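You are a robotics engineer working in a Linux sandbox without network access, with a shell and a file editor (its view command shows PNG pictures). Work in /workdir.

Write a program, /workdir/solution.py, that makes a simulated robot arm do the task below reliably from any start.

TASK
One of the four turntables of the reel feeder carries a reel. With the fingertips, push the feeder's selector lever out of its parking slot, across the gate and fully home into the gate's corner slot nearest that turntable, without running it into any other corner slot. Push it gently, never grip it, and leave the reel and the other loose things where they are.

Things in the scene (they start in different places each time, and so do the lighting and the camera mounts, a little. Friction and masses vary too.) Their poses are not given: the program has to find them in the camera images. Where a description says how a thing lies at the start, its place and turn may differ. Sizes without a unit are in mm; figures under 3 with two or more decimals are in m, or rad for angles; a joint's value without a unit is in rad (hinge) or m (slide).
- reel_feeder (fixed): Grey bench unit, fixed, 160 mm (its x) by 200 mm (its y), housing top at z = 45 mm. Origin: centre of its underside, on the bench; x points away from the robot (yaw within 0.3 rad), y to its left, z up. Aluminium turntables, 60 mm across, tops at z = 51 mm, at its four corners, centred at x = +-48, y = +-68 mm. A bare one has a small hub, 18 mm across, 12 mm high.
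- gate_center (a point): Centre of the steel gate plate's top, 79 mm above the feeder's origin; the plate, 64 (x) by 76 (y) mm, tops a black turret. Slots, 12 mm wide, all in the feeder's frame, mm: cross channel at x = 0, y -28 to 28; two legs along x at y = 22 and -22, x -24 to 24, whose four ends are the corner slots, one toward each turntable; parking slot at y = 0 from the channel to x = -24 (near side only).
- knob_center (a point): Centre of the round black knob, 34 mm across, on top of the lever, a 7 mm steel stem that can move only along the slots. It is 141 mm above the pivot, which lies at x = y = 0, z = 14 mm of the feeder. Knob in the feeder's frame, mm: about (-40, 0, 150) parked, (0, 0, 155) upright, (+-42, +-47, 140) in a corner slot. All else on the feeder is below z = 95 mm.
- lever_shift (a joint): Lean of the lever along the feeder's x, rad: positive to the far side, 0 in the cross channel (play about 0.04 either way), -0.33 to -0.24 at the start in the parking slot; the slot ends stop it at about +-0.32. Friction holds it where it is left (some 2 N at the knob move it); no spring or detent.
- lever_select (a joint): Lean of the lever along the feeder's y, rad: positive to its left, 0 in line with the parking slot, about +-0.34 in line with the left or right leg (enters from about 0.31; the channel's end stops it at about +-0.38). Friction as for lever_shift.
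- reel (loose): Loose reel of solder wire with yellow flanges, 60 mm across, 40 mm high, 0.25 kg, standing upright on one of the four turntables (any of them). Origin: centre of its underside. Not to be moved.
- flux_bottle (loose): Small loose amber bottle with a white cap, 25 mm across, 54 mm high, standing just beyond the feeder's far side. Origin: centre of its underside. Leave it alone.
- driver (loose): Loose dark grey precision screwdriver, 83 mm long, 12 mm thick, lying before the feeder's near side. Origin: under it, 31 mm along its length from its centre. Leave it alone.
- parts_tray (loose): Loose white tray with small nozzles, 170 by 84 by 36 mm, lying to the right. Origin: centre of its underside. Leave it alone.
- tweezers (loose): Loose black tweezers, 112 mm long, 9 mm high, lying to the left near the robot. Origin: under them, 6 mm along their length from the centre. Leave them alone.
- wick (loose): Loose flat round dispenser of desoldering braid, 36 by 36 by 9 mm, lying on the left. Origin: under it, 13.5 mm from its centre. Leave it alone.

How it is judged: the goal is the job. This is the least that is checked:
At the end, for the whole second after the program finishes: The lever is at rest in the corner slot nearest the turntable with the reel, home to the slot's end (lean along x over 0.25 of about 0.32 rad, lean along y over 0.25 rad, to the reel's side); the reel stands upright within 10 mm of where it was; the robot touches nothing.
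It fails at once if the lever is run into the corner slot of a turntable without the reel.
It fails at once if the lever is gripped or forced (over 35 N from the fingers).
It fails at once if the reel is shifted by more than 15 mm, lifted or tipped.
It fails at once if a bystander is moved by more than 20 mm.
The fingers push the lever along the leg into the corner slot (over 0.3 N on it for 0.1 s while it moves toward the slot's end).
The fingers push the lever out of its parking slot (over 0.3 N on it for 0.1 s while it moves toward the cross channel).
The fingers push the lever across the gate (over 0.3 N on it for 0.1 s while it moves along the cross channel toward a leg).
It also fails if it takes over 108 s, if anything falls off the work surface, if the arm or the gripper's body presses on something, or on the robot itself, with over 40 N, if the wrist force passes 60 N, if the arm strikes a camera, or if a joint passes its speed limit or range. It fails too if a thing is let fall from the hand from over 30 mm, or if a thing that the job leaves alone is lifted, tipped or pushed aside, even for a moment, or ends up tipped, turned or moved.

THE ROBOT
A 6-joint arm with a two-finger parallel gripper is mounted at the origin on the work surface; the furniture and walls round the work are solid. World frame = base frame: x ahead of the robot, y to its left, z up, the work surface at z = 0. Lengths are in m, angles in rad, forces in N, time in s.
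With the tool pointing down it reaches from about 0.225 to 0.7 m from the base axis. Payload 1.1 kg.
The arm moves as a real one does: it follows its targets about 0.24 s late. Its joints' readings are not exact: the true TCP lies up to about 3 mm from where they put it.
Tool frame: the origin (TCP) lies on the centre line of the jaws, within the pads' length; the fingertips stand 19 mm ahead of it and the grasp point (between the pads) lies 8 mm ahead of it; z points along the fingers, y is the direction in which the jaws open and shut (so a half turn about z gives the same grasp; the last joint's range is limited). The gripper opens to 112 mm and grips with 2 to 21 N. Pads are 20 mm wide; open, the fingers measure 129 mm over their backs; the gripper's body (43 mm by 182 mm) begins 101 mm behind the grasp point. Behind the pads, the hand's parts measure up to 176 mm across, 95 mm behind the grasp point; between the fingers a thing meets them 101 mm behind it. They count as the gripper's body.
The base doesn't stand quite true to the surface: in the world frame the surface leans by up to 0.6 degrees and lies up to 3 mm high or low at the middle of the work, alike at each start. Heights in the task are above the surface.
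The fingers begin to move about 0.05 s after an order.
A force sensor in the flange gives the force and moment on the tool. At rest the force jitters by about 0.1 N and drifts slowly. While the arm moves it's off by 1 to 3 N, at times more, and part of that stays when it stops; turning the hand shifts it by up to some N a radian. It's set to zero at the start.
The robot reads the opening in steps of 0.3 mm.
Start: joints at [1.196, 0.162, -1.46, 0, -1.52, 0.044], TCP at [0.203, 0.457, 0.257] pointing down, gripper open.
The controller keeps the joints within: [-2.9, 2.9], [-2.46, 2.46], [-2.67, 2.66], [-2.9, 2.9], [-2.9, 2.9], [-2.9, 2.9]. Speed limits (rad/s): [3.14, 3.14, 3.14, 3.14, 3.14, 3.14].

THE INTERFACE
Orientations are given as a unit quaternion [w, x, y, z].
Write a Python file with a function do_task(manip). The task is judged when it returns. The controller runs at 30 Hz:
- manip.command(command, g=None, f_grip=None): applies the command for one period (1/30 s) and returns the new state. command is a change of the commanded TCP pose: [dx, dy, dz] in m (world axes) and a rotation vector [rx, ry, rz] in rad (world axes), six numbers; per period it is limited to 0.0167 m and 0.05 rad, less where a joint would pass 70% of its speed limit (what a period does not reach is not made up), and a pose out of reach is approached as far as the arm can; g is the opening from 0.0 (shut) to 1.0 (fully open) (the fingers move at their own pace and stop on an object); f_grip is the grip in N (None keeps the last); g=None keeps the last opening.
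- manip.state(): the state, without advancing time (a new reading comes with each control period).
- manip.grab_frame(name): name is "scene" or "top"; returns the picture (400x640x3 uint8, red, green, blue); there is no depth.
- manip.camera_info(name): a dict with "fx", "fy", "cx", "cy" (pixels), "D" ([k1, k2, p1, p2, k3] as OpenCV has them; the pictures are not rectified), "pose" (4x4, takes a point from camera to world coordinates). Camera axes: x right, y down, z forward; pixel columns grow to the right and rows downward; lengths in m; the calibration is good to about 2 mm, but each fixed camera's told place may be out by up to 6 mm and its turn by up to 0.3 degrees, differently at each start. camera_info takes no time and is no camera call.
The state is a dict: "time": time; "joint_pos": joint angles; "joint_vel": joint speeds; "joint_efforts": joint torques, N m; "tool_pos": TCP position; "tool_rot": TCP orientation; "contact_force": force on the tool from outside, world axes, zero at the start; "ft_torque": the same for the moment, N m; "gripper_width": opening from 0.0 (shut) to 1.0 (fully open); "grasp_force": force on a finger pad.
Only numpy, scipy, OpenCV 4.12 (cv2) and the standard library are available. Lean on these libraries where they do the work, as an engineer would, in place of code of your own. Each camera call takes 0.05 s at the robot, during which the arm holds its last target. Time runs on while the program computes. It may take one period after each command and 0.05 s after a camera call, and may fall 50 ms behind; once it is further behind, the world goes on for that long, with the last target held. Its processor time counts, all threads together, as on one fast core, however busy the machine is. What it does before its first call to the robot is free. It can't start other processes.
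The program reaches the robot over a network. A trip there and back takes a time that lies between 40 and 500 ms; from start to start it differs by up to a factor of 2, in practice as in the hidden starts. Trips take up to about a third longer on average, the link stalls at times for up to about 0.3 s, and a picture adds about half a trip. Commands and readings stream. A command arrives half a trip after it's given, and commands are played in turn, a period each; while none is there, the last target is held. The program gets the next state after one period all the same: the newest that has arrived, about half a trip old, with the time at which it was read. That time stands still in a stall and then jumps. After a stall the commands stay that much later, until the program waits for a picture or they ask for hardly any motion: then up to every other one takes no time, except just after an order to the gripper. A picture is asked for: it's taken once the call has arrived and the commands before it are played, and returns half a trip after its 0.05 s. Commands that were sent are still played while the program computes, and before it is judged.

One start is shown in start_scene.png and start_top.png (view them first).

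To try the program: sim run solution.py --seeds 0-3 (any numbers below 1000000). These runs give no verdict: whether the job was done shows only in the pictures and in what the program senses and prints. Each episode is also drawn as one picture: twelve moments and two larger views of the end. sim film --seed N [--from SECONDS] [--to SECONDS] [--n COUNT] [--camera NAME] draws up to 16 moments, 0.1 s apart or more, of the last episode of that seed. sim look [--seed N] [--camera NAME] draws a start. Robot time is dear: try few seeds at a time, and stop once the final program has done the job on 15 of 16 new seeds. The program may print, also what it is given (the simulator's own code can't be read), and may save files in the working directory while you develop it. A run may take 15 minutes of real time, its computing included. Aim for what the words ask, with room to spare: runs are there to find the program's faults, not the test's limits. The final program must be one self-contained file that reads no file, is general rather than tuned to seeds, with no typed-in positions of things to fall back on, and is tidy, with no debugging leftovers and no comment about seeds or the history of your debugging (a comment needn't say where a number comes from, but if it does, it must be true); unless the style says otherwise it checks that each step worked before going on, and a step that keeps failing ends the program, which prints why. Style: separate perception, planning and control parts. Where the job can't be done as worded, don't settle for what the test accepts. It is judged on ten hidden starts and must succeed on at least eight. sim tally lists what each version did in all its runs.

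View /workdir/start_scene.png

View /workdir/start_top.png

```bash
cd /workdir; ls -la; sim --help; sim run --help; sim look --help; sim film --help; nproc; python3 -V
```

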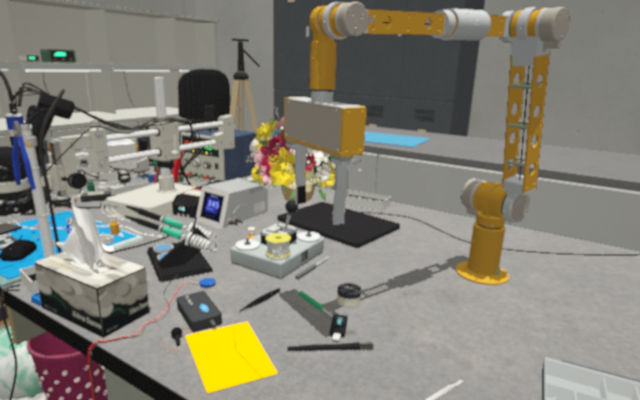

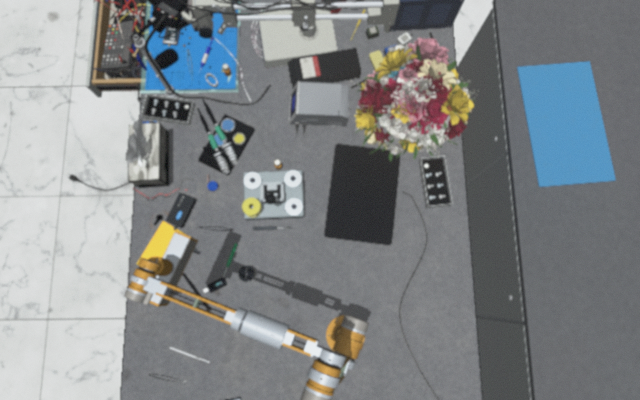

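```text
total 728
drwxr-xr-x  3 agent agent   4096 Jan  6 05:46 .
drwxr-xr-x 23 root  root    4096 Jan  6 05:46 ..
drwxr-xr-x  2 agent agent   4096 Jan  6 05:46 pics
-rw-r--r--  1 agent agent 337583 Jan  1  1970 start_scene.png
-rw-r--r--  1 agent agent 389899 Jan  1  1970 start_top.png
usage: sim [-h] {run,look,film,tally} ...

positional arguments:
  {run,look,film,tally}

options:
  -h, --help            show this help message and exit
usage: sim run [-h] [--seeds SEEDS] [--film] program

positional arguments:
  program

options:
  -h, --help     show this help message and exit
  --seeds SEEDS
  --film
usage: sim look [-h] [--seed SEED] [--camera CAMERA]

options:
  -h, --help       show this help message and exit
  --seed SEED
  --camera CAMERA
usage: sim film [-h] [--seed SEED] [--from START] [--to STOP] [--n N]
                [--camera CAMERA]

options:
  -h, --help       show this help message and exit
  --seed SEED
  --from START
  --to STOP
  --n N
  --camera CAMERA
4
Python 3.13.15
```

```bash
cd /workdir; mkdir -p data; cat > collect.py <<'E'
import numpy as np, pickle, time, os
def do_task(m):
    s=m.state(); print(s)
    d={'s':s}
    for n in ('scene','top'):
        d[n+'_info']=m.camera_info(n); print(d[n+'_info'])
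        d[n]=[m.grab_frame(n) for _ in range(3)]
        print(m.state()['time'])
    pickle.dump(d,open('data/c_%d.pkl'%(time.time_ns()),'wb'))
E
sim run collect.py --seeds 0-3; ls data pics; sim look --seed 5; ls pics
```

```text
seed 0: ran (5.52 s)
  peaks (forces smoothed over 0.04 s; joint_speed as a share of its limit): {'wrist_N': 0.06, 'joint_speed': 0.0}
  printed:
    {'time': 0.0, 'joint_pos': array([ 1.19832701,  0.16150413, -1.46653135,  0.00287889, -1.51719802,
            0.04366148]), 'joint_vel': array([ 0.00295283, -0.00058479, -0.00106033,  0.00054194, -0.00112951,
            0.00076708]), 'joint_efforts': array([-4.44694359e-02, -1.19379690e+01,  7.70534636e+00, -4.48934612e-01,
           -2.88094176e-02,  3.84872212e-03]), 'tool_pos': array([0.20097103, 0.45645745, 0.25445607]), 'tool_rot': array([-1.09702477e-04,  8.37962643e-01,  5.45722667e-01, -2.31679822e-03]), 'contact_force': array([0., 0., 0.]), 'ft_torque': array([-7.97243999e-05, -1.12174778e-03,  6.78556896e-04]), 'grasp_force': 0.0, 'gripper_width': 0.9992652329749103}
    {'fx': 449.69020950427114, 'fy': 449.69020950427114, 'cx': 318.6581597745135, 'cy': 200.01401307163744, 'D': array([0.01628552, 0.        , 0.        , 0.        , 0.        ]), 'pose': array([[-0.84463283, -0.1406865 ,  0.51652946, -0.22840656],
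           [-0.53481772,  0.26460105, -0.80246887,  1.08889295],
           [-0.0237777 , -0.95404067, -0.29873236,  0.49247182],
           [ 0.        ,  0.        ,  0.        ,  1.        ]])}
    1.9083
    {'fx': 479.13544206741574, 'fy': 479.13544206741574, 'cx': 319.7750853378969, 'cy': 191.92928852547854, 'D': array([-0.01197641,  0.        ,  0.        ,  0.        ,  0.        ]), 'pose': array([[-0.00356261, -0.97986788,  0.19961526,  0.16810397],
           [-0.99998754,  0.00418896,  0.00271551,  0.08059343],
           [-0.00349702, -0.19960309, -0.97987059,  1.60699279],
           [ 0.        ,  0.        ,  0.        ,  1.        ]])}
    3.9833
seed 1: ran (6.27 s)
  peaks (forces smoothed over 0.04 s; joint_speed as a share of its limit): {'wrist_N': 0.06, 'joint_speed': 0.0}
  printed:
    {'time': 0.0, 'joint_pos': array([ 1.19832943,  0.16150635, -1.46653472,  0.00287649, -1.51719734,
            0.04366788]), 'joint_vel': array([ 2.20178890e-03, -5.53533718e-05, -9.00142374e-04,  9.48754011e-04,
            9.60412682e-04,  1.71472851e-03]), 'joint_efforts': array([-4.23920436e-02, -1.19505310e+01,  7.71008769e+00, -4.47511953e-01,
           -1.82234885e-02,  8.93776524e-03]), 'tool_pos': array([0.20097032, 0.45645698, 0.25445358]), 'tool_rot': array([-1.07287551e-04,  8.37963692e-01,  5.45721051e-01, -2.31809420e-03]), 'contact_force': array([0., 0., 0.]), 'ft_torque': array([0.01300169, 0.0086673 , 0.00489918]), 'grasp_force': 0.0, 'gripper_width': 0.9992652329749103}
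    {'fx': 449.69020950427114, 'fy': 449.69020950427114, 'cx': 318.6581597745135, 'cy': 200.01401307163744, 'D': array([0.01628552, 0.        , 0.        , 0.        , 0.        ]), 'pose': array([[-0.82729792, -0.16728407,  0.53627809, -0.21222421],
           [-0.56175002,  0.2529445 , -0.78769029,  1.1072657 ],
           [-0.00388055, -0.95290877, -0.30323229,  0.49515598],
           [ 0.        ,  0.        ,  0.        ,  1.        ]])}
    2.225
    {'fx': 479.13544206741574, 'fy': 479.13544206741574, 'cx': 319.7750853378969, 'cy': 191.92928852547854, 'D': array([-0.01197641,  0.        ,  0.        ,  0.        ,  0.        ]), 'pose': array([[-1.90037621e-02, -9.83694643e-01,  1.78839893e-01,
             1.67861259e-01],
           [-9.99815980e-01,  1.91658784e-02, -8.21366756e-04,
             6.99231889e-02],
           [-2.61964957e-03, -1.78822592e-01, -9.83877847e-01,
             1.60246179e+00],
           [ 0.00000000e+00,  0.00000000e+00,  0.00000000e+00,
             1.00000000e+00]])}
    4.7083
seed 2: ran (5.72 s)
  peaks (forces smoothed over 0.04 s; joint_speed as a share of its limit): {'wrist_N': 0.06, 'joint_speed': 0.0}
  printed:
    {'time': 0.0, 'joint_pos': array([ 1.19833268,  0.16150643, -1.46653316,  0.00287867, -1.51719997,
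            0.04366982]), 'joint_vel': array([ 2.06635203e-03, -7.33441294e-04,  7.17941810e-04,  1.38581215e-03,
            4.34161463e-04, -3.15094981e-05]), 'joint_efforts': array([-4.44350218e-02, -1.19589753e+01,  7.70497199e+00, -4.49125586e-01,
           -2.79401708e-02, -6.88374619e-03]), 'tool_pos': array([0.20096813, 0.45645761, 0.25445414]), 'tool_rot': array([-1.07830429e-04,  8.37963363e-01,  5.45721552e-01, -2.31919937e-03]), 'contact_force': array([0., 0., 0.]), 'ft_torque': array([-0.00019959,  0.00188886,  0.00142438]), 'grasp_force': 0.0, 'gripper_width': 0.9992652329749103}
    {'fx': 449.69020950427114, 'fy': 449.69020950427114, 'cx': 318.6581597745135, 'cy': 200.01401307163744, 'D': array([0.01628552, 0.        , 0.        , 0.        , 0.        ]), 'pose': array([[-0.83231065, -0.17290199,  0.52665348, -0.23303537],
           [-0.5542991 ,  0.25380172, -0.79267723,  1.08855414],
           [ 0.00338991, -0.95167725, -0.30708129,  0.50108207],
           [ 0.        ,  0.        ,  0.        ,  1.        ]])}
    1.9667
    {'fx': 479.13544206741574, 'fy': 479.13544206741574, 'cx': 319.7750853378969, 'cy': 191.92928852547854, 'D': array([-0.01197641,  0.        ,  0.        ,  0.        ,  0.        ]), 'pose': array([[-0.02894276, -0.98024152,  0.19567542,  0.15425455],
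           [-0.99949761,  0.03091009,  0.00700717,  0.06226822],
           [-0.01291706, -0.19537431, -0.98064368,  1.63135393],
           [ 0.        ,  0.        ,  0.        ,  1.        ]])}
    4.2083
seed 3: ran (5.36 s)
  peaks (forces smoothed over 0.04 s; joint_speed as a share of its limit): {'wrist_N': 0.06, 'joint_speed': 0.0}
  printed:
    {'time': 0.0, 'joint_pos': array([ 1.19833033,  0.161506  , -1.46653558,  0.00287839, -1.51719409,
            0.0436666 ]), 'joint_vel': array([ 0.00188749,  0.00029584,  0.00014615,  0.00160201, -0.00043848,
            0.00022354]), 'joint_efforts': array([-5.24529109e-02, -1.19731626e+01,  7.70281381e+00, -4.38378106e-01,
           -2.34196136e-02, -1.35694808e-03]), 'tool_pos': array([0.20096962, 0.45645798, 0.2544533 ]), 'tool_rot': array([-1.08861249e-04,  8.37963128e-01,  5.45721920e-01, -2.31753088e-03]), 'contact_force': array([0., 0., 0.]), 'ft_torque': array([-0.01023551,  0.00160316,  0.00780279]), 'grasp_force': 0.0, 'gripper_width': 0.9992652329749103}
    {'fx': 449.69020950427114, 'fy': 449.69020950427114, 'cx': 318.6581597745135, 'cy': 200.01401307163744, 'D': array([0.01628552, 0.        , 0.        , 0.        , 0.        ]), 'pose': array([[-0.82670334, -0.18510428,  0.53131723, -0.22346445],
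           [-0.56217253,  0.23334812, -0.7934171 ,  1.10021099],
           [ 0.02288303, -0.95461252, -0.29697022,  0.50535858],
           [ 0.        ,  0.        ,  0.        ,  1.        ]])}
    1.7917
    {'fx': 479.13544206741574, 'fy': 479.13544206741574, 'cx': 319.7750853378969, 'cy': 191.92928852547854, 'D': array([-0.01197641,  0.        ,  0.        ,  0.        ,  0.        ]), 'pose': array([[-0.01230939, -0.98271797,  0.18469943,  0.16948336],
           [-0.99988567,  0.01371931,  0.00635751,  0.06186519],
           [-0.00878159, -0.18460006, -0.98277449,  1.62620492],
           [ 0.        ,  0.        ,  0.        ,  1.        ]])}
    3.85
4 run
data:
c_1799214405987200173.pkl
c_1799214406068513439.pkl
c_1799214406318180942.pkl
c_1799214406763861726.pkl

pics:
picture: /workdir/pics/look_1.png
look_1.png
```

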